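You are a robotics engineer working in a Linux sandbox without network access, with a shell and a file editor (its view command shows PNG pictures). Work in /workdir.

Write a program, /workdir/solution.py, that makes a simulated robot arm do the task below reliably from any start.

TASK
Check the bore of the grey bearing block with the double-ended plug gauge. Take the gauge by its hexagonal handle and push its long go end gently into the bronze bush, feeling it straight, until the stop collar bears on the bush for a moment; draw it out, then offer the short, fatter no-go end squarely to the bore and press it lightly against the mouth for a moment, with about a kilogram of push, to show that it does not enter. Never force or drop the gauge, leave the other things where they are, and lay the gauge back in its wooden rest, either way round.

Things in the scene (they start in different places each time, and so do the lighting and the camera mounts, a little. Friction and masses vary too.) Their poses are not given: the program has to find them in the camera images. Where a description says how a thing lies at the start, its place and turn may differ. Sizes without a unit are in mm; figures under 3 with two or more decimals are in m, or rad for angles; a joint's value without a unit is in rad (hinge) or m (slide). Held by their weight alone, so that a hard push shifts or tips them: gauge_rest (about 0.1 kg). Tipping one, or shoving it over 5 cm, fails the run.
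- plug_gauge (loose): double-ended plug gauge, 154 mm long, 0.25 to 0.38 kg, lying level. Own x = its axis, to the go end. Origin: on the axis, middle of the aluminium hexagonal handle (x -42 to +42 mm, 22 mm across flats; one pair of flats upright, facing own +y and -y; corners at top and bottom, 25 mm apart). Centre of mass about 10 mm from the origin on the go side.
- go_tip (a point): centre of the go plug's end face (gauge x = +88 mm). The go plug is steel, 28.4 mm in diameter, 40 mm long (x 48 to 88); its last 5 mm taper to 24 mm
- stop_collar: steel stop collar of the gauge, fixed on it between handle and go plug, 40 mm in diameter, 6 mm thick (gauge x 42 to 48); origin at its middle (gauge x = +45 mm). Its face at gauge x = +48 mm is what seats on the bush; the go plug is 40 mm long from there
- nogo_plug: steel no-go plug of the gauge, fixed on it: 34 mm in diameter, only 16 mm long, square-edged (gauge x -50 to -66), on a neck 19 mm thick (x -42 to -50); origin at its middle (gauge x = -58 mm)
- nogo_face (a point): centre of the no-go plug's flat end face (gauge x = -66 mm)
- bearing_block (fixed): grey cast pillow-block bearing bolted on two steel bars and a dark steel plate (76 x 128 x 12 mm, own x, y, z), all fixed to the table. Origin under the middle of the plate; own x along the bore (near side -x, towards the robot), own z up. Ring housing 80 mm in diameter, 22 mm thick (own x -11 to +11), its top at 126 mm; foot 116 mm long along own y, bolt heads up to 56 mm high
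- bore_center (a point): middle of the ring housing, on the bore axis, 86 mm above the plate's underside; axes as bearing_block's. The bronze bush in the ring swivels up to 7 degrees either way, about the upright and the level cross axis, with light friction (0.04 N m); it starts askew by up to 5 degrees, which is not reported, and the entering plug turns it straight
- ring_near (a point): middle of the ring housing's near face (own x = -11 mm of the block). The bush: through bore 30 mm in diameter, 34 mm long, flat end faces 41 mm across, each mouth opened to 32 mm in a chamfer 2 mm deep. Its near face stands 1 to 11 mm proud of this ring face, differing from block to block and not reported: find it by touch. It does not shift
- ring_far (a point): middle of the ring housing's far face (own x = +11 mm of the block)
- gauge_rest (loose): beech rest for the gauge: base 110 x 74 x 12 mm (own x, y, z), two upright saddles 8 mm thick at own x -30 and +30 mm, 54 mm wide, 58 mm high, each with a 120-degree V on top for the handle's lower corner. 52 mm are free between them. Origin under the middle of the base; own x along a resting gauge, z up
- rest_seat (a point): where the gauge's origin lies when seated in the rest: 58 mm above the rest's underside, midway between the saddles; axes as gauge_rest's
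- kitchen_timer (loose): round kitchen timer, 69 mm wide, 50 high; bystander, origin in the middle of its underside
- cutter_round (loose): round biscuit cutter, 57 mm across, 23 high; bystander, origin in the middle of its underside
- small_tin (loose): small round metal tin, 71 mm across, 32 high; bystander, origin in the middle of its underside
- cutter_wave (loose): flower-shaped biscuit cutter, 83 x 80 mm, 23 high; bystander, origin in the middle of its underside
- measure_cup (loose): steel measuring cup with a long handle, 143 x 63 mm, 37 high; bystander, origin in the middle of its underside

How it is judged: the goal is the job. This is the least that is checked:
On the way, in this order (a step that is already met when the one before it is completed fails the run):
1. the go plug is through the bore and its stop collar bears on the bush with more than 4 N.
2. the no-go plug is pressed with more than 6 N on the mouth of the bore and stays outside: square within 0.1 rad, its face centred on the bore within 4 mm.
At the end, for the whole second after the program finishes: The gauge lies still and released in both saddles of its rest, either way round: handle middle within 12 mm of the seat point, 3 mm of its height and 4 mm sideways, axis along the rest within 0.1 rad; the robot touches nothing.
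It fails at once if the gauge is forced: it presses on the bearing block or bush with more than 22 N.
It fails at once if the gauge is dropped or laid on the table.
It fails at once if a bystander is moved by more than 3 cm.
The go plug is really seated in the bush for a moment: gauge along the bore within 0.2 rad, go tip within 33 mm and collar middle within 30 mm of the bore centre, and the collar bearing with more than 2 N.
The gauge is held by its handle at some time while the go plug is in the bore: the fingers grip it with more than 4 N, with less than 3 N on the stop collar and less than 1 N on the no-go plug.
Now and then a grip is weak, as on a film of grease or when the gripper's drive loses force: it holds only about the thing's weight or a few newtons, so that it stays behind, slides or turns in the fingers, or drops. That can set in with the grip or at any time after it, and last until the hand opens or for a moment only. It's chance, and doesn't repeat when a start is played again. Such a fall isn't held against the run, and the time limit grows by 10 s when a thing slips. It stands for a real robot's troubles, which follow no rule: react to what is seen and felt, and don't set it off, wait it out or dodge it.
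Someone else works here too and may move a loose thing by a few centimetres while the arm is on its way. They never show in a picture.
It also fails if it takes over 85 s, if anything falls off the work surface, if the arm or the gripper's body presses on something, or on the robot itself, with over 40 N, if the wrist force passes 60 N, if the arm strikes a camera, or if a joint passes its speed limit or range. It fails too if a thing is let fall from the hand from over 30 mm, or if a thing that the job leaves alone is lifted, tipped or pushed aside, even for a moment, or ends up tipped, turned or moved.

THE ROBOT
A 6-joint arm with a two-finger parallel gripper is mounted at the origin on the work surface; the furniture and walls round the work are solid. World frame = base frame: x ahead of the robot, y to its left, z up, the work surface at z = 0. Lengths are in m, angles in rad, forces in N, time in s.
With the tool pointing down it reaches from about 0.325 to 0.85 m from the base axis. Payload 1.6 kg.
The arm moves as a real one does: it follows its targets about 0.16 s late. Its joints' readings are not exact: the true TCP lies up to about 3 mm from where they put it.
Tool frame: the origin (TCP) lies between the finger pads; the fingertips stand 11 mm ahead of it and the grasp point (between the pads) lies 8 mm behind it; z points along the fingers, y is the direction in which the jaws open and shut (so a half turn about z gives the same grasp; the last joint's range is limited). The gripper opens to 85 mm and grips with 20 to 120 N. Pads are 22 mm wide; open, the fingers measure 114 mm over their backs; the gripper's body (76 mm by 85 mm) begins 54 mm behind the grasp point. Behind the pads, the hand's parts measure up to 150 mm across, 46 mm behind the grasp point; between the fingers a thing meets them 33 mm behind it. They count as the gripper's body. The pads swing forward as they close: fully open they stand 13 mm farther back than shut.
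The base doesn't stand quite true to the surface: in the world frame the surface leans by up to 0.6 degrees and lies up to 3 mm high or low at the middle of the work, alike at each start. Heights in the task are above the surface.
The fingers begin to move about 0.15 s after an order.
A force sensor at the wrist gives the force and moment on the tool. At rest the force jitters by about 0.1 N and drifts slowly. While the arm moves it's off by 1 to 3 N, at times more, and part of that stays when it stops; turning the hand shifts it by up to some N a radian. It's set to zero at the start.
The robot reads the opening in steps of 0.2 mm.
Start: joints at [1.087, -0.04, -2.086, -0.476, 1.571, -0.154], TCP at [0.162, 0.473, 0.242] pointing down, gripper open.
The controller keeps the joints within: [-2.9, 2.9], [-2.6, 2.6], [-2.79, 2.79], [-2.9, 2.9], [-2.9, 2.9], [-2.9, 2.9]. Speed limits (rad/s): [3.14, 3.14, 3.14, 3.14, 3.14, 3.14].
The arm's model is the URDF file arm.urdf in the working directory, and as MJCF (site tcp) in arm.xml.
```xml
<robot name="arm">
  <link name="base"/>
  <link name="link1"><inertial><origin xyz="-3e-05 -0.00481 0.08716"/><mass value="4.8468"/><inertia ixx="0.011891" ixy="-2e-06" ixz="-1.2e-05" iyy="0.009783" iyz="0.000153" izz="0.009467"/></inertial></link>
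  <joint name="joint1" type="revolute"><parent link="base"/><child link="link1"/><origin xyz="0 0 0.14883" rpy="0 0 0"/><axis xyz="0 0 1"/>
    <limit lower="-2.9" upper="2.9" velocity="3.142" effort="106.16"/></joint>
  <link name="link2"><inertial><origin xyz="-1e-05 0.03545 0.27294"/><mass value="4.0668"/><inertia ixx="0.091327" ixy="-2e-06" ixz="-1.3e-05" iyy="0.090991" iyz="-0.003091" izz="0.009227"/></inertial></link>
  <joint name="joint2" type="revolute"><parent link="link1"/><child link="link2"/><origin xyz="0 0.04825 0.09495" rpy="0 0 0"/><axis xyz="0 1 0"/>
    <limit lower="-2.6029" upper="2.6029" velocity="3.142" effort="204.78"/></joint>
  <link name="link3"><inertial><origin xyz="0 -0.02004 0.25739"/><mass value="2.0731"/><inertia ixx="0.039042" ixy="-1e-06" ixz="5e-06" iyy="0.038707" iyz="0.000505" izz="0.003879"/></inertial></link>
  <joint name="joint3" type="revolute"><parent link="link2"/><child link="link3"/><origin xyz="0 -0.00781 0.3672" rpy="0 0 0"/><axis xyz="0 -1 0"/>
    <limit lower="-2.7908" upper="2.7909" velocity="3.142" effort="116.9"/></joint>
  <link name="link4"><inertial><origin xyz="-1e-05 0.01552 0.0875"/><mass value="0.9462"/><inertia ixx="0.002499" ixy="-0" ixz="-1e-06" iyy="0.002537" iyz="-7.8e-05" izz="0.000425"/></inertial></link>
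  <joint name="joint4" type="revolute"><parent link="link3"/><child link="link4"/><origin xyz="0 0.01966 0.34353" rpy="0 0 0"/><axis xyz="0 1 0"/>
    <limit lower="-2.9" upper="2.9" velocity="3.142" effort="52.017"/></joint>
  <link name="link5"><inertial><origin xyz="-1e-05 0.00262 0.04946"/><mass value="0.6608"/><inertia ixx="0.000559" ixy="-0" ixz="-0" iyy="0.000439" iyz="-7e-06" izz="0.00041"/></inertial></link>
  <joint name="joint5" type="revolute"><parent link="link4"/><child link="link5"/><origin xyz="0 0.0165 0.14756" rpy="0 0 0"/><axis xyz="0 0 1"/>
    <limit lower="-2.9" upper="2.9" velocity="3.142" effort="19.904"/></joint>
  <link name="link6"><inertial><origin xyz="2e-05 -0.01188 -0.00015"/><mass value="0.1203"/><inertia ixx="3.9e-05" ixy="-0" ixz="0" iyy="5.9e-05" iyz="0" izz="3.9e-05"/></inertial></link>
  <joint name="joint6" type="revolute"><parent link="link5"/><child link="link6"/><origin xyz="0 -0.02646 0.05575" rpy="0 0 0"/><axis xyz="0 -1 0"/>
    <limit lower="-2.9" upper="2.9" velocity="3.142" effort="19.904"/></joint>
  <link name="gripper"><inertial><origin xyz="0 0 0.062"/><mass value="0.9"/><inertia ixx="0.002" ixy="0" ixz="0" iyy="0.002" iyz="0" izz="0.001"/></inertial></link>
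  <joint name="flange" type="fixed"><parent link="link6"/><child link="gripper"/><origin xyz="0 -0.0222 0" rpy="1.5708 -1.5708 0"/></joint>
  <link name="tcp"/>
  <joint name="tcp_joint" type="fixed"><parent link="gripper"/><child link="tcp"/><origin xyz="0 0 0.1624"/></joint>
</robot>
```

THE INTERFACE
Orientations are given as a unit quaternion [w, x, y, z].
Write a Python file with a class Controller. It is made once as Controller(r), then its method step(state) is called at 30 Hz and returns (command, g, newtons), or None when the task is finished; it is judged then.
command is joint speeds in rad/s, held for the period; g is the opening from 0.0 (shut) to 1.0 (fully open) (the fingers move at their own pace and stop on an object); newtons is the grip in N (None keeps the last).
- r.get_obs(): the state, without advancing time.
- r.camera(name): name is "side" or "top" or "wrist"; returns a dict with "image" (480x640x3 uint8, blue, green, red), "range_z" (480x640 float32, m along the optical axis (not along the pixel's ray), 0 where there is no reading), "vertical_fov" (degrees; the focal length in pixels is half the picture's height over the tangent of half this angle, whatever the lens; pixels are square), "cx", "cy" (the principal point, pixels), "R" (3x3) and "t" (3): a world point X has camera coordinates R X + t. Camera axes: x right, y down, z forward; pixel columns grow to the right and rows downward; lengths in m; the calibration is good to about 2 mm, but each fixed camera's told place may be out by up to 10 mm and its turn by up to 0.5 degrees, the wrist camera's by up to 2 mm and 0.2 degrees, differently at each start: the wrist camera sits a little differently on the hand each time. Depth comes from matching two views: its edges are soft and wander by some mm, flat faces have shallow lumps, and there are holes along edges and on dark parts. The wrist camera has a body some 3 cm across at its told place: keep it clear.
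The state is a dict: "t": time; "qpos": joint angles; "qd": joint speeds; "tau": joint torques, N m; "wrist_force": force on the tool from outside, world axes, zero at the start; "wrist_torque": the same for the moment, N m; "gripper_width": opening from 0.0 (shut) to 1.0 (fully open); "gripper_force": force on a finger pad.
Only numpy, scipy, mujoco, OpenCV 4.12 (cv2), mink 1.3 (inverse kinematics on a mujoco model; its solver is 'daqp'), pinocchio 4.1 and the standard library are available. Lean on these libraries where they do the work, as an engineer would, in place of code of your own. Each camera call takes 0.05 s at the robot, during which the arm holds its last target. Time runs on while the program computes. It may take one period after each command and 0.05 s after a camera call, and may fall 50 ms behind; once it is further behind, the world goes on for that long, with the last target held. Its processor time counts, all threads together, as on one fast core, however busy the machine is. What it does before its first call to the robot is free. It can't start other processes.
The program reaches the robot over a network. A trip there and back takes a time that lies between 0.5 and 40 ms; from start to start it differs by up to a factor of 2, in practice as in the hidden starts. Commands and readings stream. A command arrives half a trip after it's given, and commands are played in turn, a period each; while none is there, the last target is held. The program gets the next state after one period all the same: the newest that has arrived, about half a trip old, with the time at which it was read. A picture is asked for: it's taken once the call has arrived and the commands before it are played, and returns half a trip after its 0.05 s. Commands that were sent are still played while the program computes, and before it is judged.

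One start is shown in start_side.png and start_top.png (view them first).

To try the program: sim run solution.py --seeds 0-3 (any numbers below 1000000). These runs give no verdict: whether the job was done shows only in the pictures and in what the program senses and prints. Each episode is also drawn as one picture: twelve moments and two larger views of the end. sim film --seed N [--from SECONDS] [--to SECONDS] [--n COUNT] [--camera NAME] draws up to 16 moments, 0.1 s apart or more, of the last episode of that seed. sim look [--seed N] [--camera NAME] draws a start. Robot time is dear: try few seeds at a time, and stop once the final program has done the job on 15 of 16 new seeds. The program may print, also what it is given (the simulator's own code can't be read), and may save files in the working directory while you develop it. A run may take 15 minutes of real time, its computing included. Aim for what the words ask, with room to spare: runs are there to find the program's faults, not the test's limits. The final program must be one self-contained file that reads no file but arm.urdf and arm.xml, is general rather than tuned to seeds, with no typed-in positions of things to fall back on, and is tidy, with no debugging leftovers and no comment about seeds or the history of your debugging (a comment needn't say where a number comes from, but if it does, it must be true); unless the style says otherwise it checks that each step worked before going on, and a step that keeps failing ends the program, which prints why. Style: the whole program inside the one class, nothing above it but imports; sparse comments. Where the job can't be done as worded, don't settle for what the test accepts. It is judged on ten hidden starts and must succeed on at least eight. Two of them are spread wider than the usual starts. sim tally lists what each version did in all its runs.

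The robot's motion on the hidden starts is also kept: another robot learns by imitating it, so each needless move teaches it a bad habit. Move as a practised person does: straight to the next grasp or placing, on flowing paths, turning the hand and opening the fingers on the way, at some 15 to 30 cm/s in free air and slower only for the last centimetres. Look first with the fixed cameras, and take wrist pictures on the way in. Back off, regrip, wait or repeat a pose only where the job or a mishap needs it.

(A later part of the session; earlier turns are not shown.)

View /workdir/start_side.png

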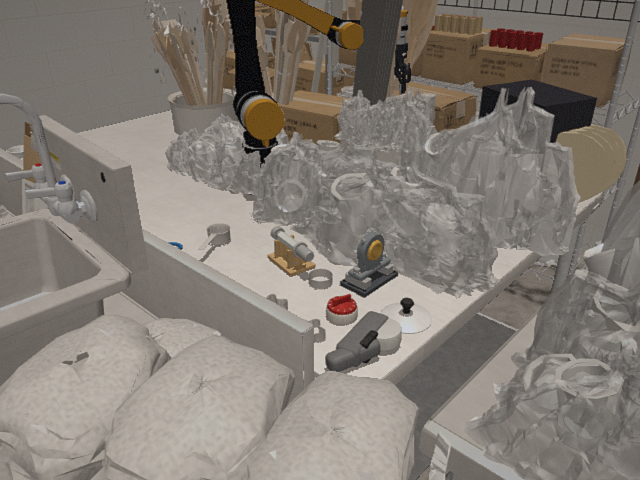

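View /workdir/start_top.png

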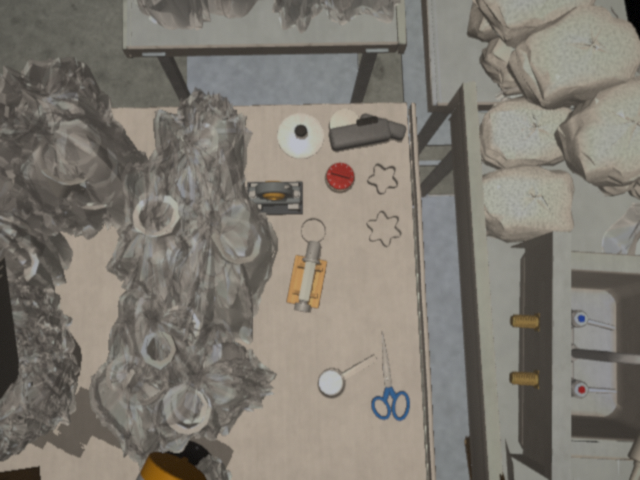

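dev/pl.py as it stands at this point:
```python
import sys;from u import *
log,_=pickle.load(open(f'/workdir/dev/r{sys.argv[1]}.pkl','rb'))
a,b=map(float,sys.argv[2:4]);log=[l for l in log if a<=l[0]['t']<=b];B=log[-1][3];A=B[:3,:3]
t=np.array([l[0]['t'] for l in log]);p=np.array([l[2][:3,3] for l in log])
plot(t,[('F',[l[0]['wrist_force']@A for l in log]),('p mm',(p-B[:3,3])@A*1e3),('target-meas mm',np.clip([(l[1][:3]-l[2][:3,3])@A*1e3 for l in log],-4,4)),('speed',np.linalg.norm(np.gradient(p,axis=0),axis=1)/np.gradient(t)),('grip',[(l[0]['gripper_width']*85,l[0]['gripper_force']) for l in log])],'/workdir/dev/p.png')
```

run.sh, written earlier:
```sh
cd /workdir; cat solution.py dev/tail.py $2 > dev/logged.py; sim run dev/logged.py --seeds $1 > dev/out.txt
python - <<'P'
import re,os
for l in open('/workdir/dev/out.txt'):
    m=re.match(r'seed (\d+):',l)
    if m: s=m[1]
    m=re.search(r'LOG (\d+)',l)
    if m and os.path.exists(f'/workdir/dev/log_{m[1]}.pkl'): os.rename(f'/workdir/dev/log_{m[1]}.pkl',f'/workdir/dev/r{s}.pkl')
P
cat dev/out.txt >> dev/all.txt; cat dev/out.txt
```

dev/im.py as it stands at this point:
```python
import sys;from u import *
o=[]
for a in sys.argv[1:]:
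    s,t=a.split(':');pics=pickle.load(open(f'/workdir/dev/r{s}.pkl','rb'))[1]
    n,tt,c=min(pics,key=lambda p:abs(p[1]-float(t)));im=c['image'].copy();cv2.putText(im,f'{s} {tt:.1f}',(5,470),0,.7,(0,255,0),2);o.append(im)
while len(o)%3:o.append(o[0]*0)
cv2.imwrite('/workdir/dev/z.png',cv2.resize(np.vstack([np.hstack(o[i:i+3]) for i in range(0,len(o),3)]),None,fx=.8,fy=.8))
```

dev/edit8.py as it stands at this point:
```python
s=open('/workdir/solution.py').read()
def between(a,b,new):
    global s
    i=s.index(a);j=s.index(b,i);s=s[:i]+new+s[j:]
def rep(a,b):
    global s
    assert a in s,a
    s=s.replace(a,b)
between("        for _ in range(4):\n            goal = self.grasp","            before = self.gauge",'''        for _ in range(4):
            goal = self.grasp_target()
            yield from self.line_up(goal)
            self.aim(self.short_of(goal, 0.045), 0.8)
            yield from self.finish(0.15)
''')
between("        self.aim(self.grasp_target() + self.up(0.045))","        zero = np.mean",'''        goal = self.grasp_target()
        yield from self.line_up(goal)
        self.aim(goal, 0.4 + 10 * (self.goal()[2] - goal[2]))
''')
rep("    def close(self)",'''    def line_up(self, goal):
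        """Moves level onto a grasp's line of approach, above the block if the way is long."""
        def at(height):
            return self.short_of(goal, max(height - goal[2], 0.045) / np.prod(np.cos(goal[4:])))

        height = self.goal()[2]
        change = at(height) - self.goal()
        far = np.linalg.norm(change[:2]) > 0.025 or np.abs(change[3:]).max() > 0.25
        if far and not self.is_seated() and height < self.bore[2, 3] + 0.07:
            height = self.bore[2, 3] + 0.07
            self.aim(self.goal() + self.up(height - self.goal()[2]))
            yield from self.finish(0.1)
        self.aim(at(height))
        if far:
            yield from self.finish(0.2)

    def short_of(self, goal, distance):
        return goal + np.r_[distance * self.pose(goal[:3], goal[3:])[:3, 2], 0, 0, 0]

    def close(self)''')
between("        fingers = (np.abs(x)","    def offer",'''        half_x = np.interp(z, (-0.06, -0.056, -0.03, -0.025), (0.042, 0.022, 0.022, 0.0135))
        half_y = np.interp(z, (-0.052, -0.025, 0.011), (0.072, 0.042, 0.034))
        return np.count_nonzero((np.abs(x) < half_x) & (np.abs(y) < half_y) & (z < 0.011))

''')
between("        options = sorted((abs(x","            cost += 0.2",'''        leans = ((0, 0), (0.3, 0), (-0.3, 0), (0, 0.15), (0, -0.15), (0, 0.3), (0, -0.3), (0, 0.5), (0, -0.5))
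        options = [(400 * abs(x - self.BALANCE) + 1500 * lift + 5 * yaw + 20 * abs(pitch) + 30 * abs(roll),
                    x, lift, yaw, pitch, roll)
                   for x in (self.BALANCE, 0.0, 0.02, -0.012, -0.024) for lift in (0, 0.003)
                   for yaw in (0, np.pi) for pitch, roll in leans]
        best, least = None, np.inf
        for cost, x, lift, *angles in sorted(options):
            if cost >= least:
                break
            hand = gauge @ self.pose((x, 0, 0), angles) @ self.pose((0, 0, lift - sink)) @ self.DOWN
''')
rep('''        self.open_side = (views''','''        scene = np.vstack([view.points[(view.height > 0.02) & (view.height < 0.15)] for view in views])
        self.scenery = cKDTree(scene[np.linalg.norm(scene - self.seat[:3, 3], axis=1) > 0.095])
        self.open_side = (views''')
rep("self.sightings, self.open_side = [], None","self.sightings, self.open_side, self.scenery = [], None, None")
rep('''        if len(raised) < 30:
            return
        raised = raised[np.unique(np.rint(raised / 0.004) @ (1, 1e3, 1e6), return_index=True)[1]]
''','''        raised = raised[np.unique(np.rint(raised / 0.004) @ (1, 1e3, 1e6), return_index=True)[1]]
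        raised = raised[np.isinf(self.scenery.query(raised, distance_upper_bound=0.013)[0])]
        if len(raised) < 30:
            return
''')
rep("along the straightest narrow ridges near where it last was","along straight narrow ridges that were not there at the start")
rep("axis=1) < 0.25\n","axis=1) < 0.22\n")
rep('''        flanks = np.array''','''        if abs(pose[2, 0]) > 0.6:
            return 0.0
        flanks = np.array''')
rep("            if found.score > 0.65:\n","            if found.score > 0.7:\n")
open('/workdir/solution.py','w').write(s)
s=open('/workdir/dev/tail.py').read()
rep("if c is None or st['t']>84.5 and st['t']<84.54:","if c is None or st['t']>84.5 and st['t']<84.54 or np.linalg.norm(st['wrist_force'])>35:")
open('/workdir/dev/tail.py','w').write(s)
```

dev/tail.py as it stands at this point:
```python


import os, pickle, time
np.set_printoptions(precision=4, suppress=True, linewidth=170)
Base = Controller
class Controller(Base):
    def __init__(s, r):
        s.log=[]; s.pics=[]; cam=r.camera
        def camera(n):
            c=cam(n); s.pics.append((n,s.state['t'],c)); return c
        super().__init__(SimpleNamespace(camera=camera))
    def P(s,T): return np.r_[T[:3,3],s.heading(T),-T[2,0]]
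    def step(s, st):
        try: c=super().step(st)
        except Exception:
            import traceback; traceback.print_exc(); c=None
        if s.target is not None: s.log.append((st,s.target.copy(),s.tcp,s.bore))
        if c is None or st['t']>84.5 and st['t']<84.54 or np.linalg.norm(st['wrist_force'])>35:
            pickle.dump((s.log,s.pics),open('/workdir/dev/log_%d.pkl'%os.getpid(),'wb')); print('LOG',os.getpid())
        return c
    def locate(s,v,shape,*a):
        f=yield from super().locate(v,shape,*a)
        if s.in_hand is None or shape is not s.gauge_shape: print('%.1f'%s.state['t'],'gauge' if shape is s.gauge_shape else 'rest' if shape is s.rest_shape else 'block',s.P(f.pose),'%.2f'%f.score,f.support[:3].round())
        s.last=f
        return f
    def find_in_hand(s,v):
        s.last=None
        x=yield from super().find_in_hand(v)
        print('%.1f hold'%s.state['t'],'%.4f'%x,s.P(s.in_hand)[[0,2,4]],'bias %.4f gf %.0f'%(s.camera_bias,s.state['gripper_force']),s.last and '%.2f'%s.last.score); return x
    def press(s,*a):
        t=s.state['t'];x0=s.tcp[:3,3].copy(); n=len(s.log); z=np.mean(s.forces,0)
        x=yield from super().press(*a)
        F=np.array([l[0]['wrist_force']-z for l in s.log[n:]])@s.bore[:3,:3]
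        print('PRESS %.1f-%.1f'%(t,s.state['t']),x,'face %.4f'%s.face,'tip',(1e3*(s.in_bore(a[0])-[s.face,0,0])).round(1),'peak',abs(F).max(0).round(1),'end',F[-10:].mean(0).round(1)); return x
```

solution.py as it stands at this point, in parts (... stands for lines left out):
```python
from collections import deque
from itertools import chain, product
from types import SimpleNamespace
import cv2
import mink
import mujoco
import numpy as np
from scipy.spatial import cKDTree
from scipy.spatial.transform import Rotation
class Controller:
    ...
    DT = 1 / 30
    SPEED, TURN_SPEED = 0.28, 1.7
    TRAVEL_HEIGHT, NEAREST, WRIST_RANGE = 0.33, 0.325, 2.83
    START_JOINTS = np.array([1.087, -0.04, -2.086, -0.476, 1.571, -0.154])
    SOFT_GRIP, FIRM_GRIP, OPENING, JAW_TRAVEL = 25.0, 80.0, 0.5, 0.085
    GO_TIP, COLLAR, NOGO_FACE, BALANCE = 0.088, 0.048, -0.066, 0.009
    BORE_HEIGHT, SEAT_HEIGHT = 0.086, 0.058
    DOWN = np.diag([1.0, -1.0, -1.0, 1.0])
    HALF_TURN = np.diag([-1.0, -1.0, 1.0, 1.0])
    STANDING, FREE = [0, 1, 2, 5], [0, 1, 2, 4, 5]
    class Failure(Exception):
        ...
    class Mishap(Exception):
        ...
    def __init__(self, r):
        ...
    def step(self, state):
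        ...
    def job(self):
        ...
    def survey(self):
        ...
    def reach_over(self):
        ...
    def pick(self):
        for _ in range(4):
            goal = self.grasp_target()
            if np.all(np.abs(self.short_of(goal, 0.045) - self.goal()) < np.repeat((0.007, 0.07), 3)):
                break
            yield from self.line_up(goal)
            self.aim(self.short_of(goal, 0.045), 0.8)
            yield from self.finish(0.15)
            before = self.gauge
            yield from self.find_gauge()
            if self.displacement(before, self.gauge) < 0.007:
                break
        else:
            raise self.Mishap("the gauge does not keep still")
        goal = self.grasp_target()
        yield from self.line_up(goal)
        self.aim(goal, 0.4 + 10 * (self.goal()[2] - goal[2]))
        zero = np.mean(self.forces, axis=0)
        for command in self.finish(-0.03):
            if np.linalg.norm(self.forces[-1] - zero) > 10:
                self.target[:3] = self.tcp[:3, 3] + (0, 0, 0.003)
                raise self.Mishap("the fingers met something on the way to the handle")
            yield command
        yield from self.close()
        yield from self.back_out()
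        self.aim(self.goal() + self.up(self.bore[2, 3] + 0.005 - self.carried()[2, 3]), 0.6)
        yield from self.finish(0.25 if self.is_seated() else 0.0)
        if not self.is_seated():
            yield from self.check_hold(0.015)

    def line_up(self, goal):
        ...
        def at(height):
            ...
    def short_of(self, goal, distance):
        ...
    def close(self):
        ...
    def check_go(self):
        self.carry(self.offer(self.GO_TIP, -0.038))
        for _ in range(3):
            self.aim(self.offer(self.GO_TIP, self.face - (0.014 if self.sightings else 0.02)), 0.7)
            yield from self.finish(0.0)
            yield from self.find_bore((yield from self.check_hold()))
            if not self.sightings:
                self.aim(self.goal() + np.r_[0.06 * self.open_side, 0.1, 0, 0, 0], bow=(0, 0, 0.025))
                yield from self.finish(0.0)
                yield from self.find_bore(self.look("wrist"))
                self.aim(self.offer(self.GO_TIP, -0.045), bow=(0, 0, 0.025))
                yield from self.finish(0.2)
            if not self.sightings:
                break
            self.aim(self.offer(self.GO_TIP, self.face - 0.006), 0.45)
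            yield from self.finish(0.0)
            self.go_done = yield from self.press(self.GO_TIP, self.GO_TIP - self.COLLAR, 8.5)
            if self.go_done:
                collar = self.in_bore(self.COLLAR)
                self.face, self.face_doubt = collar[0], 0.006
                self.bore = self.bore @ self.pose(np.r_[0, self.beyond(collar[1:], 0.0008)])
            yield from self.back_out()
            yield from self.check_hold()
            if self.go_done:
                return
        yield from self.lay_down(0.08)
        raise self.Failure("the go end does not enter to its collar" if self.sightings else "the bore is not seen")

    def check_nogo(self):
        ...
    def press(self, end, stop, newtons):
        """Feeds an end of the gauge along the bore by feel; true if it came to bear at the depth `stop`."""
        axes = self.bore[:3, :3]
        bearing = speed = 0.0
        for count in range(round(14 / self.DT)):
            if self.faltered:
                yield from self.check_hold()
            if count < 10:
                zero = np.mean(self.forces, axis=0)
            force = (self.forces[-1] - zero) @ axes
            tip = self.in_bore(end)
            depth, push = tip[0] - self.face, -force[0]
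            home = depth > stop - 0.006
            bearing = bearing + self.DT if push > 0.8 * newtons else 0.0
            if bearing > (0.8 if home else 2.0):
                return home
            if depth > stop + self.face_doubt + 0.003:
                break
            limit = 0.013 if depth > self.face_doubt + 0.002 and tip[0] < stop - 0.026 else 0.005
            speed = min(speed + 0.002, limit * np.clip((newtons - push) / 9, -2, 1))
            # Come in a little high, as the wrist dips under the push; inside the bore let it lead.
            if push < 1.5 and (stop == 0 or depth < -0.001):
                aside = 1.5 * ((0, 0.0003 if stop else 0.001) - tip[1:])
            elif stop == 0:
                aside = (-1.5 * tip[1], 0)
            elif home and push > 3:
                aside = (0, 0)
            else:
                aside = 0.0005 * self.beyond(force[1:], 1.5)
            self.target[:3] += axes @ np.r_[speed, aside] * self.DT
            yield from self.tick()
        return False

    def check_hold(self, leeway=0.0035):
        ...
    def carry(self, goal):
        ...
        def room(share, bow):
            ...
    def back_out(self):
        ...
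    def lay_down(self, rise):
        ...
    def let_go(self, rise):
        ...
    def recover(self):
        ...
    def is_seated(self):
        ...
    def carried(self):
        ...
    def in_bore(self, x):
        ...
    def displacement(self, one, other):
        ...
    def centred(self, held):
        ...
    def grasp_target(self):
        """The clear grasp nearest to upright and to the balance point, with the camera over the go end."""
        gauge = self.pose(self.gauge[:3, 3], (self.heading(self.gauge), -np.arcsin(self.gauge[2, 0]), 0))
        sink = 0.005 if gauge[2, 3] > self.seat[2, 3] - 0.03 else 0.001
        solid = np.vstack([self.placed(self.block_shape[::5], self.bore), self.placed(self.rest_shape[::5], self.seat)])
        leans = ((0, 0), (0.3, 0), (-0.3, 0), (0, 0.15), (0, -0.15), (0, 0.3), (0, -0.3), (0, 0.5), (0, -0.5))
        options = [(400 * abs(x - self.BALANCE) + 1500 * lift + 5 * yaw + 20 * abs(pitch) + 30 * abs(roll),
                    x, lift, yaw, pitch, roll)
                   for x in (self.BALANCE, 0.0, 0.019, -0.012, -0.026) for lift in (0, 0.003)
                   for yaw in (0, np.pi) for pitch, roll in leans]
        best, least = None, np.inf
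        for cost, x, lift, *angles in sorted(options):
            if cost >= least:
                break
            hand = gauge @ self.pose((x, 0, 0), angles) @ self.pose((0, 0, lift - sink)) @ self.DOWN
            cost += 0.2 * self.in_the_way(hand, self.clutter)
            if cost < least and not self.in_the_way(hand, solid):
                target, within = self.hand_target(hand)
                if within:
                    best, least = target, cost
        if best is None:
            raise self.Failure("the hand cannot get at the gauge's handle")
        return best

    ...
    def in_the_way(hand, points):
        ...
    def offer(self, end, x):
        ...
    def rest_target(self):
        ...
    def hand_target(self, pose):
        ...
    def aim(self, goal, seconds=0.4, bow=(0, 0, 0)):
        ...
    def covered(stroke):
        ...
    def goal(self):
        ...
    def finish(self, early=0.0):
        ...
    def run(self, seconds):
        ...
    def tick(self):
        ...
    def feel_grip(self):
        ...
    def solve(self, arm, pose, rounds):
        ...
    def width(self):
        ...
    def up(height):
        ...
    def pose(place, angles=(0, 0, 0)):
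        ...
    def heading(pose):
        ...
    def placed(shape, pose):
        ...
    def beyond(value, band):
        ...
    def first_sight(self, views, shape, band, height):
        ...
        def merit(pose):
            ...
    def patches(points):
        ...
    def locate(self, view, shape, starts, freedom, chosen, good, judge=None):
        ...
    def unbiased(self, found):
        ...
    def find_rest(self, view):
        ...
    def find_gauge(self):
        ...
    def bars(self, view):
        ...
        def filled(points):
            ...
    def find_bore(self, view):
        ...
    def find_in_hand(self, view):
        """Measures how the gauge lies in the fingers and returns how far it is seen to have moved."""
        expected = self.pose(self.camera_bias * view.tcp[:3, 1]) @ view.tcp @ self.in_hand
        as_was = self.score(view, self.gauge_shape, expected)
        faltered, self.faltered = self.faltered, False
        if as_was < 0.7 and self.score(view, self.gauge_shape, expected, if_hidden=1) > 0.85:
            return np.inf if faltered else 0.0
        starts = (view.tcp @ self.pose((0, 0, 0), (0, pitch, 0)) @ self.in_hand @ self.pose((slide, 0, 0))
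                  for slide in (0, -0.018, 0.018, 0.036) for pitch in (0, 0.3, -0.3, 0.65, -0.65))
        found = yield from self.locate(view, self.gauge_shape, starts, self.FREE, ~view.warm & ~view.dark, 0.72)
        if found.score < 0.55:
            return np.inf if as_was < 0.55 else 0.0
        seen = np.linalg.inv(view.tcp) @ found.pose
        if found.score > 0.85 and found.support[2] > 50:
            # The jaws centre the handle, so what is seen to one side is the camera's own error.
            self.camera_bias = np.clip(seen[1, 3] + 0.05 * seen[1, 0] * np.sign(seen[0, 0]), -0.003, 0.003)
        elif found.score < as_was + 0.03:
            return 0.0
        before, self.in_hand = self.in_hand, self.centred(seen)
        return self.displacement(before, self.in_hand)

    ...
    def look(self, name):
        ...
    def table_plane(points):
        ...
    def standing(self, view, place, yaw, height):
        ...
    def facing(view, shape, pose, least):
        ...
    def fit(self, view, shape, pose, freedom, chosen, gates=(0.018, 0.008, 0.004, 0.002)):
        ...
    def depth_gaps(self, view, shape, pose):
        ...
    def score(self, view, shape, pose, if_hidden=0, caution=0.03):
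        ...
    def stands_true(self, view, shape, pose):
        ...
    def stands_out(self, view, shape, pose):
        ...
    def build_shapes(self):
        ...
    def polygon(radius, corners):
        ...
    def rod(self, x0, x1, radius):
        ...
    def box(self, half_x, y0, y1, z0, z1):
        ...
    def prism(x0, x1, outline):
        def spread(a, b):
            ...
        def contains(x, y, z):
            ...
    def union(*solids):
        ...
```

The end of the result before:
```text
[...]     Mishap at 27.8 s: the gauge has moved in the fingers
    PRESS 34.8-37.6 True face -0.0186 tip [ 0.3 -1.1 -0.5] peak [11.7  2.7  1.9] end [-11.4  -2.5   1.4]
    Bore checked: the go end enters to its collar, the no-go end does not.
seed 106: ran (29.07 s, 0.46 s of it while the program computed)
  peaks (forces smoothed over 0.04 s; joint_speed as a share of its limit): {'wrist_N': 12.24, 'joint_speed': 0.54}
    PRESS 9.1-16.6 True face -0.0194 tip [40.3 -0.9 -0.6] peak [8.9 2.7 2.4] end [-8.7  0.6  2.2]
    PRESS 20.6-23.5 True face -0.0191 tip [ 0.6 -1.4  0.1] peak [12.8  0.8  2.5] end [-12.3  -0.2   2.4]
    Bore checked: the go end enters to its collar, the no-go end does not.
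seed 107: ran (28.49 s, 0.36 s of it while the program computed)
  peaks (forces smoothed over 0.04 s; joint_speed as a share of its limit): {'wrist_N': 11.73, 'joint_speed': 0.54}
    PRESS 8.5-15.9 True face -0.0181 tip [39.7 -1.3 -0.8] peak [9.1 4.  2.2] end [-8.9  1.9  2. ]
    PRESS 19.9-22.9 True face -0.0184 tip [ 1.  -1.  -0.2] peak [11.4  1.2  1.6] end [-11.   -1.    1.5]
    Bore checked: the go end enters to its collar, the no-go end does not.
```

```bash
cd /workdir; awk '/^seed 10[125]:/{p=1} /^seed 10[36]:/{p=0} p' dev/out.txt; python dev/im.py 101:8 102:8.2 102:15.5 105:20.3 105:27.3 105:34.7; python dev/pl.py 105 0 50
```

View /workdir/dev/z.png

View /workdir/dev/p.png

```text
seed 101: ran (38.79 s, 0.38 s of it while the program computed)
  peaks (forces smoothed over 0.04 s; joint_speed as a share of its limit): {'wrist_N': 12.11, 'joint_speed': 0.53}
  printed:
    4.2 rest [ 0.4366 -0.2039  0.0615 -0.0523 -0.0039] 0.85 [ 28.   3. 106.]
    4.3 gauge [ 0.4415 -0.2029  0.0613 -0.0574 -0.0111] 0.86 [ 11.  52. 104.]
    4.3 block [ 0.6075 -0.3475  0.0894  0.0711 -0.0048] 0.83 [ 53.  22. 143.]
    5.1 rest [ 0.4378 -0.2031  0.0611 -0.0707 -0.0039] 0.88 [ 83.   9. 251.]
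    5.1 gauge [ 0.4414 -0.2038  0.061  -0.0615 -0.0025] 0.90 [ 22.  77. 183.]
    8.1 hold 0.0063 [-0.     -0.0034 -0.0542] bias 0.0005 gf 84 0.88
    Mishap at 8.1 s: the gauge has moved in the fingers
    8.2 hold 0.0002 [ 0.0001 -0.0033 -0.0534] bias 0.0004 gf 84 0.90
    9.7 hold 0.0002 [ 0.     -0.0033 -0.0515] bias 0.0004 gf 84 0.89
    9.7 rest [ 0.4383 -0.203   0.0611 -0.1069 -0.0043] 0.77 [  4.   2. 192.]
    12.6 rest [ 0.4376 -0.2029  0.0611 -0.1053 -0.0034] 0.89 [114.  14. 331.]
    12.6 gauge [ 0.4382 -0.2033  0.0611 -0.0957 -0.0025] 0.94 [ 20. 102. 232.]
    13.3 rest [ 0.4375 -0.203   0.0611 -0.1095 -0.0036] 0.87 [105.  13. 258.]
    13.4 gauge [ 0.4382 -0.2033  0.0612 -0.0956 -0.0023] 0.94 [ 21.  79. 187.]
    16.4 hold 0.0006 [-0.0087 -0.0048 -0.0042] bias 0.0008 gf 80 0.89
    16.4 block [ 0.6061 -0.3488  0.0894  0.0698 -0.0057] 0.82 [151.  12. 229.]
    PRESS 16.9-25.1 True face -0.0128 tip [39.5 -1.3 -1.2] peak [9.  3.1 3. ] end [-8.8  0.8  2.9]
    26.4 hold 0.0001 [-0.0088 -0.0048 -0.0053] bias 0.0007 gf 80 0.88
    29.1 hold 0.0001 [-0.0088 -0.0048 -0.0039] bias 0.0007 gf 80 0.92
    PRESS 29.1-32.4 True face -0.0134 tip [ 2.6 -1.2  0.1] peak [12.2  0.9  2.1] end [-11.8  -0.8   2. ]
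    33.1 hold 0.0004 [-0.0087 -0.0046 -0.001 ] bias 0.0007 gf 80 0.90
    34.3 hold 0.0003 [-0.0087 -0.0047 -0.0036] bias 0.0007 gf 80 0.92
    34.7 rest [ 0.4406 -0.201   0.0611 -0.0493 -0.0071] 0.66 [  8.   3. 102.]
    37.5 rest [ 0.4398 -0.2018  0.0612 -0.0694 -0.0065] 0.73 [ 67.  11. 161.]
    37.5 gauge [ 0.4402 -0.201   0.0612  3.0878  0.0117] 0.93 [ 19.  63. 130.]
    Bore checked: the go end enters to its collar, the no-go end does not.
    LOG 2721
seed 102: ran (38.08 s, 0.38 s of it while the program computed)
  peaks (forces smoothed over 0.04 s; joint_speed as a share of its limit): {'wrist_N': 12.41, 'joint_speed': 0.54}
  printed:
    4.8 rest [ 0.3748 -0.3431  0.0571  0.0756 -0.0065] 0.87 [ 40.   4. 166.]
    4.8 gauge [ 0.379  -0.3428  0.0569  0.049  -0.0094] 0.84 [ 10.  68. 169.]
    4.9 block [ 0.5596 -0.2809  0.0868 -0.1194 -0.0051] 0.85 [ 67.  20. 157.]
    5.6 rest [ 0.375  -0.3435  0.057   0.0565 -0.0061] 0.90 [128.  10. 373.]
    5.7 gauge [ 0.3788 -0.3432  0.057   0.058  -0.0037] 0.89 [ 26.  94. 208.]
    8.3 hold 0.0041 [ 0.0004 -0.0029 -0.0239] bias 0.0002 gf 83 0.93
    Mishap at 8.3 s: the gauge has moved in the fingers
    8.4 hold 0.0002 [ 0.0003 -0.003  -0.025 ] bias 0.0001 gf 83 0.90
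    9.2 hold 0.0002 [ 0.0004 -0.0029 -0.0234] bias 0.0001 gf 83 0.91
    9.3 rest [ 0.3749 -0.3419  0.0571  0.0487 -0.0062] 0.88 [ 24.   6. 337.]
    12.1 rest [ 0.3745 -0.3421  0.0571  0.0623 -0.0066] 0.87 [ 74.   8. 225.]
    12.1 gauge [ 0.3741 -0.3423  0.057   0.0631 -0.006 ] 0.89 [ 30.  90. 217.]
    12.9 rest [ 0.3745 -0.3424  0.0571  0.058  -0.0064] 0.89 [136.  15. 384.]
    12.9 gauge [ 0.3744 -0.3422  0.057   0.0598 -0.0062] 0.89 [ 24.  85. 182.]
    15.6 hold 0.0007 [-0.0089 -0.0051 -0.0056] bias 0.0001 gf 79 0.90
    15.6 block [ 0.5604 -0.2817  0.0865 -0.1064 -0.0051] 0.82 [128.  11. 259.]
    PRESS 16.1-25.8 True face -0.0220 tip [49.4 -1.  -0.9] peak [10.1  3.3  2.6] end [-10.    0.9   2.5]
    27.2 hold 0.0003 [-0.0088 -0.005  -0.0041] bias 0.0001 gf 80 0.93
    29.9 hold 0.0001 [-0.0088 -0.005  -0.0038] bias 0.0001 gf 79 0.93
    PRESS 29.9-32.5 True face -0.0126 tip [-0.6 -1.  -0.3] peak [12.5  1.6  2.3] end [-12.2  -1.5   2.1]
    33.0 hold 0.0001 [-0.0088 -0.0049 -0.0036] bias 0.0002 gf 79 0.90
    33.8 hold 0.0002 [-0.0088 -0.0051 -0.0047] bias 0.0001 gf 80 0.90
    33.9 rest [ 0.3733 -0.3411  0.057   0.0649 -0.0062] 0.82 [ 35.  10. 301.]
    36.7 rest [ 0.3731 -0.3409  0.057   0.064  -0.0067] 0.88 [107.  11. 339.]
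    36.8 gauge [ 0.3734 -0.3409  0.0569 -3.0735  0.0094] 0.93 [ 23.  74. 188.]
    Bore checked: the go end enters to its collar, the no-go end does not.
    LOG 2722
seed 105: ran (43.3 s, 0.49 s of it while the program computed)
  peaks (forces smoothed over 0.04 s; joint_speed as a share of its limit): {'wrist_N': 12.45, 'joint_speed': 0.53}
  printed:
    4.7 rest [ 0.5063 -0.2734  0.0604  0.048  -0.0063] 0.85 [ 48.   5. 155.]
    4.8 gauge [ 0.5074 -0.2729  0.0604  0.0447 -0.0034] 0.83 [ 15.  61. 158.]
    4.8 block [ 0.6424 -0.1962  0.09    0.0138 -0.0061] 0.87 [ 54.  40. 124.]
    5.6 rest [ 0.507  -0.2736  0.0606  0.0438 -0.0069] 0.91 [122.  14. 357.]
    5.6 gauge [ 0.5077 -0.2734  0.0606  0.0408 -0.0031] 0.89 [ 27.  86. 206.]
    8.3 hold 0.0003 [-0.0089 -0.0049 -0.0024] bias 0.0000 gf 80 0.90
    8.3 block [ 0.6432 -0.1967  0.0897  0.0174 -0.0048] 0.75 [ 73.   6. 103.]
    PRESS 8.8-16.3 True face -0.0186 tip [40.  -0.  -0.9] peak [9.5 3.7 3.9] end [-9.4  3.5  3.6]
    17.6 hold 0.0002 [-0.0088 -0.005  -0.0034] bias 0.0000 gf 80 0.89
    20.9 hold inf [-0.0088 -0.005  -0.0034] bias 0.0000 gf 80 0.32
    Mishap at 20.9 s: the gauge has moved in the fingers
    21.2 hold 0.0000 [-0.0088 -0.005  -0.0034] bias 0.0000 gf 80 None
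    22.1 hold 0.0001 [-0.0088 -0.005  -0.0027] bias 0.0021 gf 80 0.93
    22.1 rest [ 0.5071 -0.2699  0.0606  0.0623 -0.0065] 0.78 [ 15.   2. 271.]
    25.0 rest [ 0.5067 -0.2696  0.0605  0.0658 -0.0065] 0.88 [ 78.  10. 209.]
    25.0 gauge [ 0.5074 -0.2699  0.0606 -3.0768  0.0099] 0.90 [ 28.  88. 227.]
    27.8 hold inf [-0.009  -0.0049 -0.0003] bias 0.0021 gf 85 None
    Mishap at 27.8 s: the gauge has moved in the fingers
    28.1 hold 0.0000 [-0.009  -0.0049 -0.0003] bias 0.0021 gf 85 None
    29.0 hold 0.0027 [-0.0097 -0.0027 -0.0051] bias 0.0019 gf 85 0.92
    29.1 rest [ 0.5071 -0.2699  0.0606  0.0775 -0.0066] 0.76 [ 15.   1. 275.]
    32.0 rest [ 0.5067 -0.2698  0.0605  0.0853 -0.0067] 0.86 [158.  15. 395.]
    32.0 gauge [ 0.5072 -0.2696  0.0606 -3.0611  0.0094] 0.90 [ 23.  95. 211.]
    34.8 hold 0.0000 [-0.009  -0.0048 -0.0005] bias 0.0019 gf 81 None
    PRESS 34.8-37.6 True face -0.0186 tip [ 0.3 -1.1 -0.5] peak [11.7  2.7  1.9] end [-11.4  -2.5   1.4]
    38.1 hold 0.0000 [-0.009  -0.0048 -0.0005] bias 0.0019 gf 81 None
    39.0 hold 0.0004 [-0.0094 -0.0047 -0.0004] bias 0.0021 gf 81 0.93
    39.1 rest [ 0.5068 -0.2694  0.0606  0.0789 -0.0064] 0.78 [ 14.   0. 260.]
    42.0 rest [ 0.5062 -0.2689  0.0606  0.0941 -0.007 ] 0.89 [104.  11. 333.]
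    42.0 gauge [ 0.5066 -0.2691  0.0605 -3.057   0.0086] 0.90 [ 26.  81. 195.]
    Bore checked: the go end enters to its collar, the no-go end does not.
    LOG 2765
```

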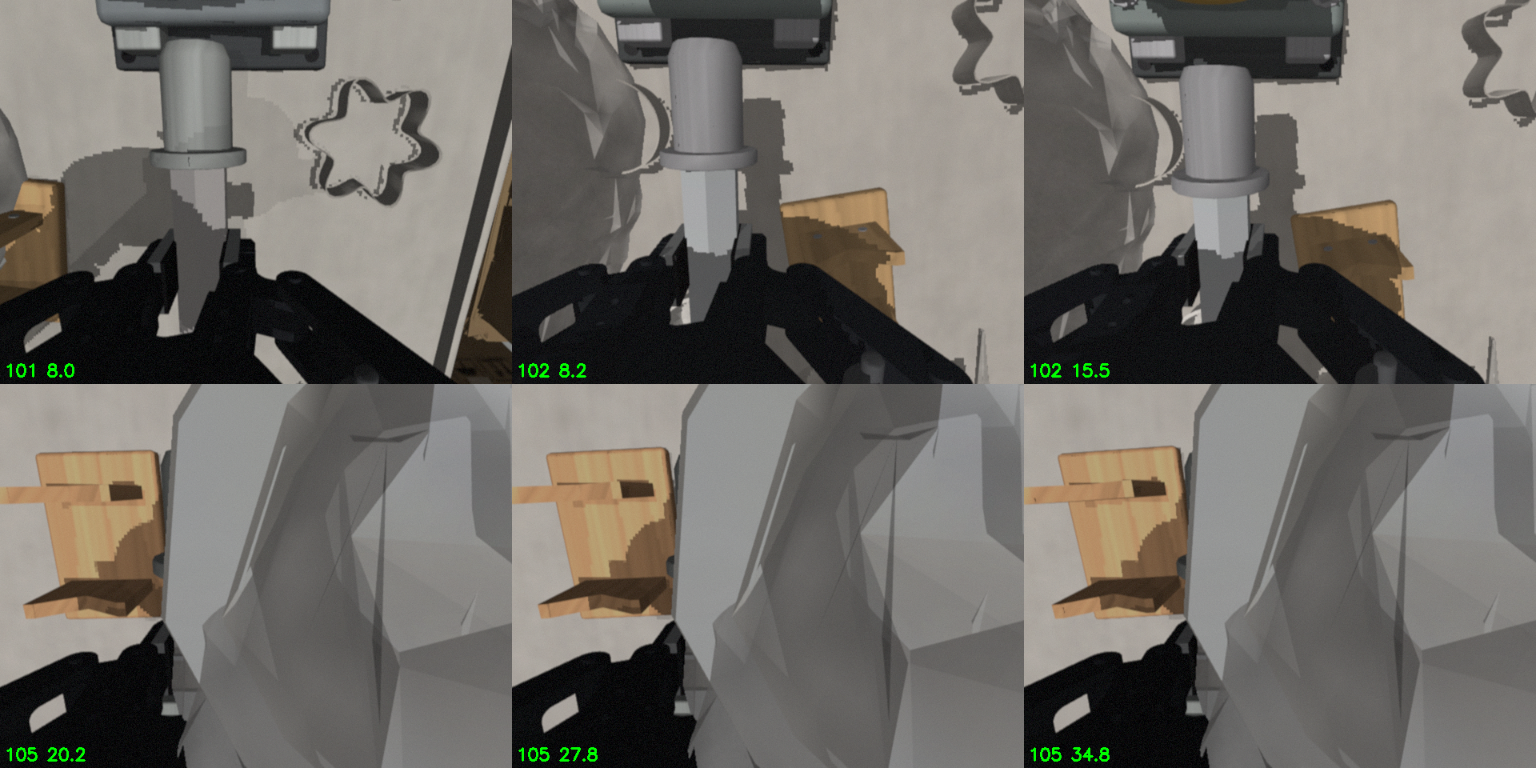

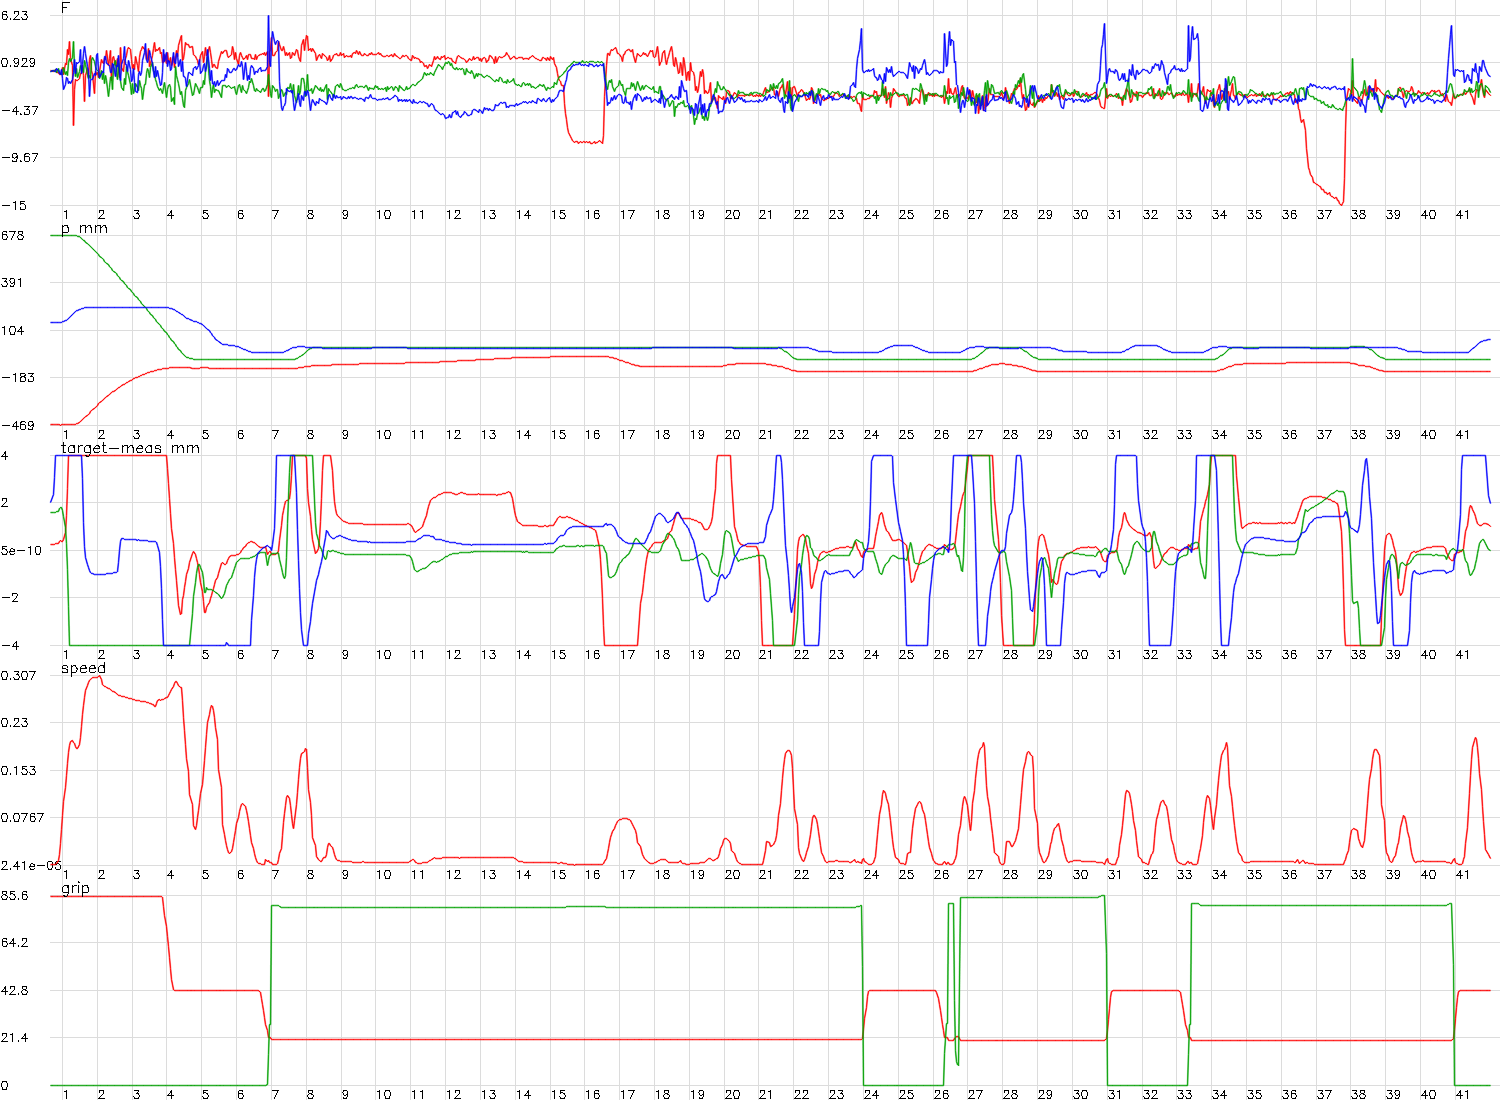

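```bash
cd /workdir; python - <<'E'
import pickle
for s in (101,102):
    print([round(l[0]['gripper_force']) for l in pickle.load(open(f'dev/r{s}.pkl','rb'))[0] if 6.2<l[0]['t']<8.3])
E
cp dev/ed.py dev/edit15.py; cat >> dev/edit15.py <<'EOF'
rep("(self.BALANCE, 0.0, 0.019,","(self.BALANCE, 0.006, 0.002, 0.019,")
rep('''            elif stop == 0:
                aside = (-1.5 * tip[1], 0)
            elif home and push > 3:''','''            elif stop == 0 or (home and push > 3):''')
rep("(0.014 if self.sightings","(0.011 if self.sightings")
rep('''        yield from self.finish(0.25 if self.is_seated() else 0.0)
        if not self.is_seated():
            yield from self.check_hold(0.015)
''','''        yield from self.finish(0.25 if self.is_seated() else 0.0)
        yield from self.check_hold(0.007 if self.is_seated() else 0.015)
''')
between("        if as_was < 0.7 and self.score","        seen = np",'''        hidden = as_was < 0.7 and self.score(view, self.gauge_shape, expected, if_hidden=1, caution=0.5) > 0.8
        shifts = [(0, 0)] if hidden else product((0, -0.018, 0.018, 0.036), (0, 0.3, -0.3, 0.65, -0.65))
        starts = (view.tcp @ self.pose((0, 0, 0), (0, pitch, 0)) @ self.in_hand @ self.pose((slide, 0, 0))
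                  for slide, pitch in shifts)
        found = yield from self.locate(view, self.gauge_shape, starts, self.FREE, ~view.warm & ~view.dark, 0.72)
        if found.score < (0.8 if hidden else 0.6):
            return np.inf if faltered or (as_was < 0.55 and not hidden) else 0.0
''')
rep("found.score > 0.85 and found.support[2] > 50","found.score > 0.83 and found.support[1] > 15")
open('/workdir/solution.py','w').write(s)
s=open('/workdir/dev/tail.py').read()
rep("s.last and '%.2f'%s.last.score","s.last and '%.2f %s'%(s.last.score,s.last.support[:3].round())")
open('/workdir/dev/tail.py','w').write(s)
EOF
python dev/edit15.py; bash dev/run.sh 105,101,108,109
```

```text
[0, 0, 0, 0, 0, 0, 14, 28, 27, 81, 81, 81, 81, 81, 81, 81, 80, 60, 56, 85, 83, 83, 83, 83, 84, 84, 84, 84, 84, 84, 84, 84, 84, 84, 84, 84, 84, 84, 84, 84, 84, 84, 84, 84, 84, 84, 84, 84, 84, 84, 84, 84, 84, 84, 84, 84, 84, 84, 84]
[0, 0, 0, 0, 0, 0, 0, 0, 0, 0, 0, 0, 0, 0, 0, 0, 0, 0, 0, 0, 0, 0, 15, 27, 27, 81, 81, 80, 80, 80, 60, 30, 26, 25, 24, 83, 83, 83, 83, 83, 83, 83, 83, 83, 83, 83, 83, 83, 83, 83, 83, 83, 83, 83, 83, 83, 83, 83, 83, 83, 83]
seed 105: ran (28.81 s, 0.48 s of it while the program computed)
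  peaks (forces smoothed over 0.04 s; joint_speed as a share of its limit): {'wrist_N': 10.36, 'joint_speed': 0.53}
  printed:
    4.7 rest [ 0.506  -0.2731  0.0605  0.043  -0.006 ] 0.87 [ 51.   5. 159.]
    4.8 gauge [ 0.5075 -0.2729  0.0604  0.0421 -0.004 ] 0.83 [ 18.  59. 159.]
    4.8 block [ 0.6423 -0.1961  0.0898  0.0185 -0.0058] 0.87 [ 55.  41. 126.]
    5.6 rest [ 0.507  -0.2732  0.0606  0.0476 -0.0064] 0.90 [136.  13. 359.]
    5.6 gauge [ 0.5077 -0.2734  0.0606  0.0404 -0.002 ] 0.89 [ 29.  79. 209.]
    7.5 hold 0.0004 [-0.0088 -0.0049 -0.0005] bias 0.0021 gf 80 0.93 [27. 28. 74.]
    8.4 hold 0.0000 [-0.0088 -0.0049 -0.0005] bias 0.0021 gf 80 0.92 [30. 12. 28.]
    8.4 block [ 0.6431 -0.1968  0.0898  0.0191 -0.0054] 0.72 [89.  5. 87.]
    PRESS 8.9-16.3 True face -0.0184 tip [39.9 -0.9 -0.8] peak [8.7 3.5 1.6] end [-8.6  0.6  1.4]
    17.7 hold 0.0000 [-0.0088 -0.0049 -0.0005] bias 0.0021 gf 80 0.92 [27.  9. 17.]
    20.4 hold 0.0000 [-0.0088 -0.0049 -0.0005] bias 0.0021 gf 80 0.00 [0. 0. 0.]
    PRESS 20.4-23.2 True face -0.0185 tip [ 0.4 -1.6 -0.5] peak [10.4  1.3  1.9] end [-10.3   1.    1.6]
    23.7 hold 0.0000 [-0.0088 -0.0049 -0.0005] bias 0.0021 gf 80 0.00 [0. 0. 0.]
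    24.6 hold 0.0004 [-0.0088 -0.0051 -0.004 ] bias 0.0021 gf 80 0.93 [25. 30. 80.]
    24.6 rest [ 0.507  -0.2695  0.0606  0.0421 -0.0063] 0.74 [ 11.   1. 262.]
    27.5 rest [ 0.5066 -0.2701  0.0605  0.048  -0.0063] 0.87 [119.  14. 333.]
    27.5 gauge [ 0.5067 -0.2698  0.0605 -3.0973  0.0079] 0.91 [ 29.  84. 210.]
    Bore checked: the go end enters to its collar, the no-go end does not.
    LOG 2908
seed 101: ran (30.74 s, 0.38 s of it while the program computed)
  peaks (forces smoothed over 0.04 s; joint_speed as a share of its limit): {'wrist_N': 10.34, 'joint_speed': 0.54}
  printed:
    4.2 rest [ 0.437  -0.2031  0.0615 -0.0729 -0.0035] 0.84 [ 31.   3. 102.]
    4.3 gauge [ 0.4413 -0.203   0.0613 -0.0598 -0.0095] 0.89 [ 11.  55. 112.]
    4.3 block [ 0.6076 -0.3478  0.0891  0.0692 -0.0045] 0.82 [ 59.  17. 144.]
    5.1 rest [ 0.4376 -0.2036  0.0611 -0.0771 -0.0038] 0.87 [ 86.   9. 228.]
    5.1 gauge [ 0.4414 -0.2039  0.0611 -0.0602 -0.0036] 0.92 [ 19.  73. 172.]
    7.0 hold 0.0006 [-0.0057 -0.0049 -0.005 ] bias 0.0005 gf 80 0.91 [ 18.  49. 128.]
    8.2 hold 0.0002 [-0.0057 -0.0047 -0.0043] bias 0.0007 gf 80 0.93 [29. 34. 90.]
    8.2 block [ 0.6062 -0.3491  0.0893  0.0698 -0.0057] 0.79 [154.   5. 215.]
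    PRESS 8.7-17.1 True face -0.0129 tip [39.4 -1.  -1. ] peak [8.5 2.8 2.5] end [-8.4  0.7  2.2]
    18.4 hold 0.0000 [-0.0057 -0.0047 -0.004 ] bias 0.0007 gf 80 0.89 [27. 33. 83.]
    21.1 hold 0.0002 [-0.0057 -0.0048 -0.0057] bias 0.0007 gf 80 0.89 [25. 35. 92.]
    PRESS 21.1-24.3 True face -0.0135 tip [ 2.4 -1.5 -0.1] peak [10.5  0.7  2.2] end [-10.4   0.6   2. ]
    24.9 hold 0.0001 [-0.0056 -0.0048 -0.0052] bias 0.0007 gf 80 0.90 [28. 35. 95.]
    26.1 hold 0.0001 [-0.0057 -0.0048 -0.0046] bias 0.0008 gf 80 0.91 [28. 34. 89.]
    26.5 rest [ 0.4404 -0.2021  0.0612 -0.0288 -0.0064] 0.70 [  9.   2. 120.]
    29.4 rest [ 0.4401 -0.2028  0.0613 -0.043  -0.0066] 0.75 [ 63.   9. 165.]
    29.4 gauge [ 0.4404 -0.2023  0.0611  3.106   0.01  ] 0.90 [ 16.  61. 140.]
    Bore checked: the go end enters to its collar, the no-go end does not.
    LOG 2910
seed 108: ran (30.11 s, 0.55 s of it while the program computed)
  peaks (forces smoothed over 0.04 s; joint_speed as a share of its limit): {'wrist_N': 10.54, 'joint_speed': 0.54}
  printed:
    5.1 rest [ 0.471  -0.3554  0.0597 -0.018  -0.0061] 0.88 [ 43.   4. 141.]
    5.1 gauge [ 0.4724 -0.3555  0.0593 -0.0262 -0.0054] 0.82 [ 12.  49. 147.]
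    5.2 block [ 0.6142 -0.3311  0.0886 -0.1278 -0.0052] 0.82 [ 50.  22. 114.]
    5.9 rest [ 0.4715 -0.3557  0.0594 -0.0179 -0.0059] 0.87 [102.  12. 345.]
    5.9 gauge [ 0.472  -0.3555  0.0592 -0.0207 -0.0023] 0.92 [ 25.  86. 204.]
    7.8 hold 0.0005 [-0.0089 -0.0046  0.0004] bias 0.0004 gf 80 0.92 [29. 30. 81.]
    8.7 hold 0.0001 [-0.0088 -0.0047 -0.0008] bias 0.0004 gf 80 0.92 [26. 29. 80.]
    8.7 block [ 0.6144 -0.3309  0.0882 -0.1334 -0.0051] 0.75 [174.   7. 132.]
    PRESS 9.2-16.7 True face -0.0175 tip [40.  -1.  -0.7] peak [9.7 4.  2.8] end [-9.5  0.5  2.1]
    18.0 hold 0.0001 [-0.0089 -0.0047 -0.0014] bias 0.0003 gf 80 0.88 [28. 31. 82.]
    20.7 hold 0.0002 [-0.0089 -0.0046 -0.    ] bias 0.0004 gf 80 0.91 [30. 29. 78.]
    PRESS 20.7-24.1 True face -0.0174 tip [ 3.3 -1.8 -0.3] peak [11.1  0.8  2.2] end [-10.8   0.3   2.1]
    24.7 hold 0.0001 [-0.0089 -0.0046  0.0012] bias 0.0003 gf 80 0.92 [26. 28. 75.]
    25.6 hold 0.0004 [-0.0088 -0.0047 -0.002 ] bias 0.0004 gf 80 0.92 [30. 30. 81.]
    26.0 rest [ 0.4705 -0.3542  0.0591  0.0182 -0.0048] 0.72 [  6.  14. 299.]
    28.8 rest [ 0.4736 -0.3543  0.0593  0.0002 -0.0055] 0.84 [124.  13. 310.]
    28.8 gauge [ 0.47   -0.3538  0.0591  3.1388  0.0084] 0.90 [ 29.  81. 206.]
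    Bore checked: the go end enters to its collar, the no-go end does not.
    LOG 2912
seed 109: ran (29.87 s, 0.39 s of it while the program computed)
  peaks (forces smoothed over 0.04 s; joint_speed as a share of its limit): {'wrist_N': 10.34, 'joint_speed': 0.53}
  printed:
    4.8 rest [ 0.3593 -0.3515  0.0592  0.0222 -0.0077] 0.90 [ 42.   5. 156.]
    4.9 gauge [ 0.3596 -0.3516  0.059   0.0094 -0.0059] 0.80 [ 14.  52. 149.]
    5.6 rest [ 0.3594 -0.3518  0.0591  0.0115 -0.0075] 0.87 [115.  14. 348.]
    5.7 gauge [ 0.3598 -0.3516  0.059   0.0141 -0.0051] 0.92 [ 25.  81. 211.]
    7.5 hold 0.0005 [-0.0089 -0.005  -0.004 ] bias 0.0024 gf 80 0.91 [30. 28. 74.]
    8.8 hold 0.0002 [-0.0089 -0.0049 -0.0016] bias 0.0023 gf 80 0.93 [20. 26. 71.]
    8.9 block [ 0.5739 -0.2252  0.0892 -0.0904 -0.0052] 0.79 [ 51.   4. 186.]
    PRESS 9.3-17.1 True face -0.0140 tip [39.4  0.1 -0.8] peak [9.  1.8 2. ] end [-8.8  0.4  0.8]
    18.4 hold 0.0002 [-0.0091 -0.0049 -0.0011] bias 0.0024 gf 80 0.91 [23. 29. 79.]
    21.1 hold 0.0001 [-0.009  -0.0049 -0.0016] bias 0.0024 gf 80 0.89 [30. 28. 77.]
    PRESS 21.1-23.9 True face -0.0146 tip [-0.1 -1.5 -0.6] peak [10.3  0.7  1.6] end [-10.2   0.1   1.5]
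    24.4 hold 0.0002 [-0.0088 -0.0049 -0.0004] bias 0.0024 gf 80 0.93 [28. 29. 78.]
    25.7 hold 0.0002 [-0.0089 -0.005  -0.0025] bias 0.0024 gf 80 0.92 [32. 29. 76.]
    25.7 rest [ 0.3585 -0.3495  0.0589  0.0027 -0.0061] 0.77 [  7.   3. 275.]
    28.5 rest [ 0.3582 -0.3497  0.059  -0.0008 -0.0056] 0.87 [103.  13. 350.]
    28.6 gauge [ 0.3584 -0.3493  0.059   3.1411  0.0092] 0.91 [ 30.  77. 213.]
    Bore checked: the go end enters to its collar, the no-go end does not.
    LOG 2913
seed 101 drawn, picture: /workdir/pics/film_46_101.png
seed 105 drawn, picture: /workdir/pics/film_46_105.png
seed 108 drawn, picture: /workdir/pics/film_46_108.png
seed 109 drawn, picture: /workdir/pics/film_46_109.png
4 run
```

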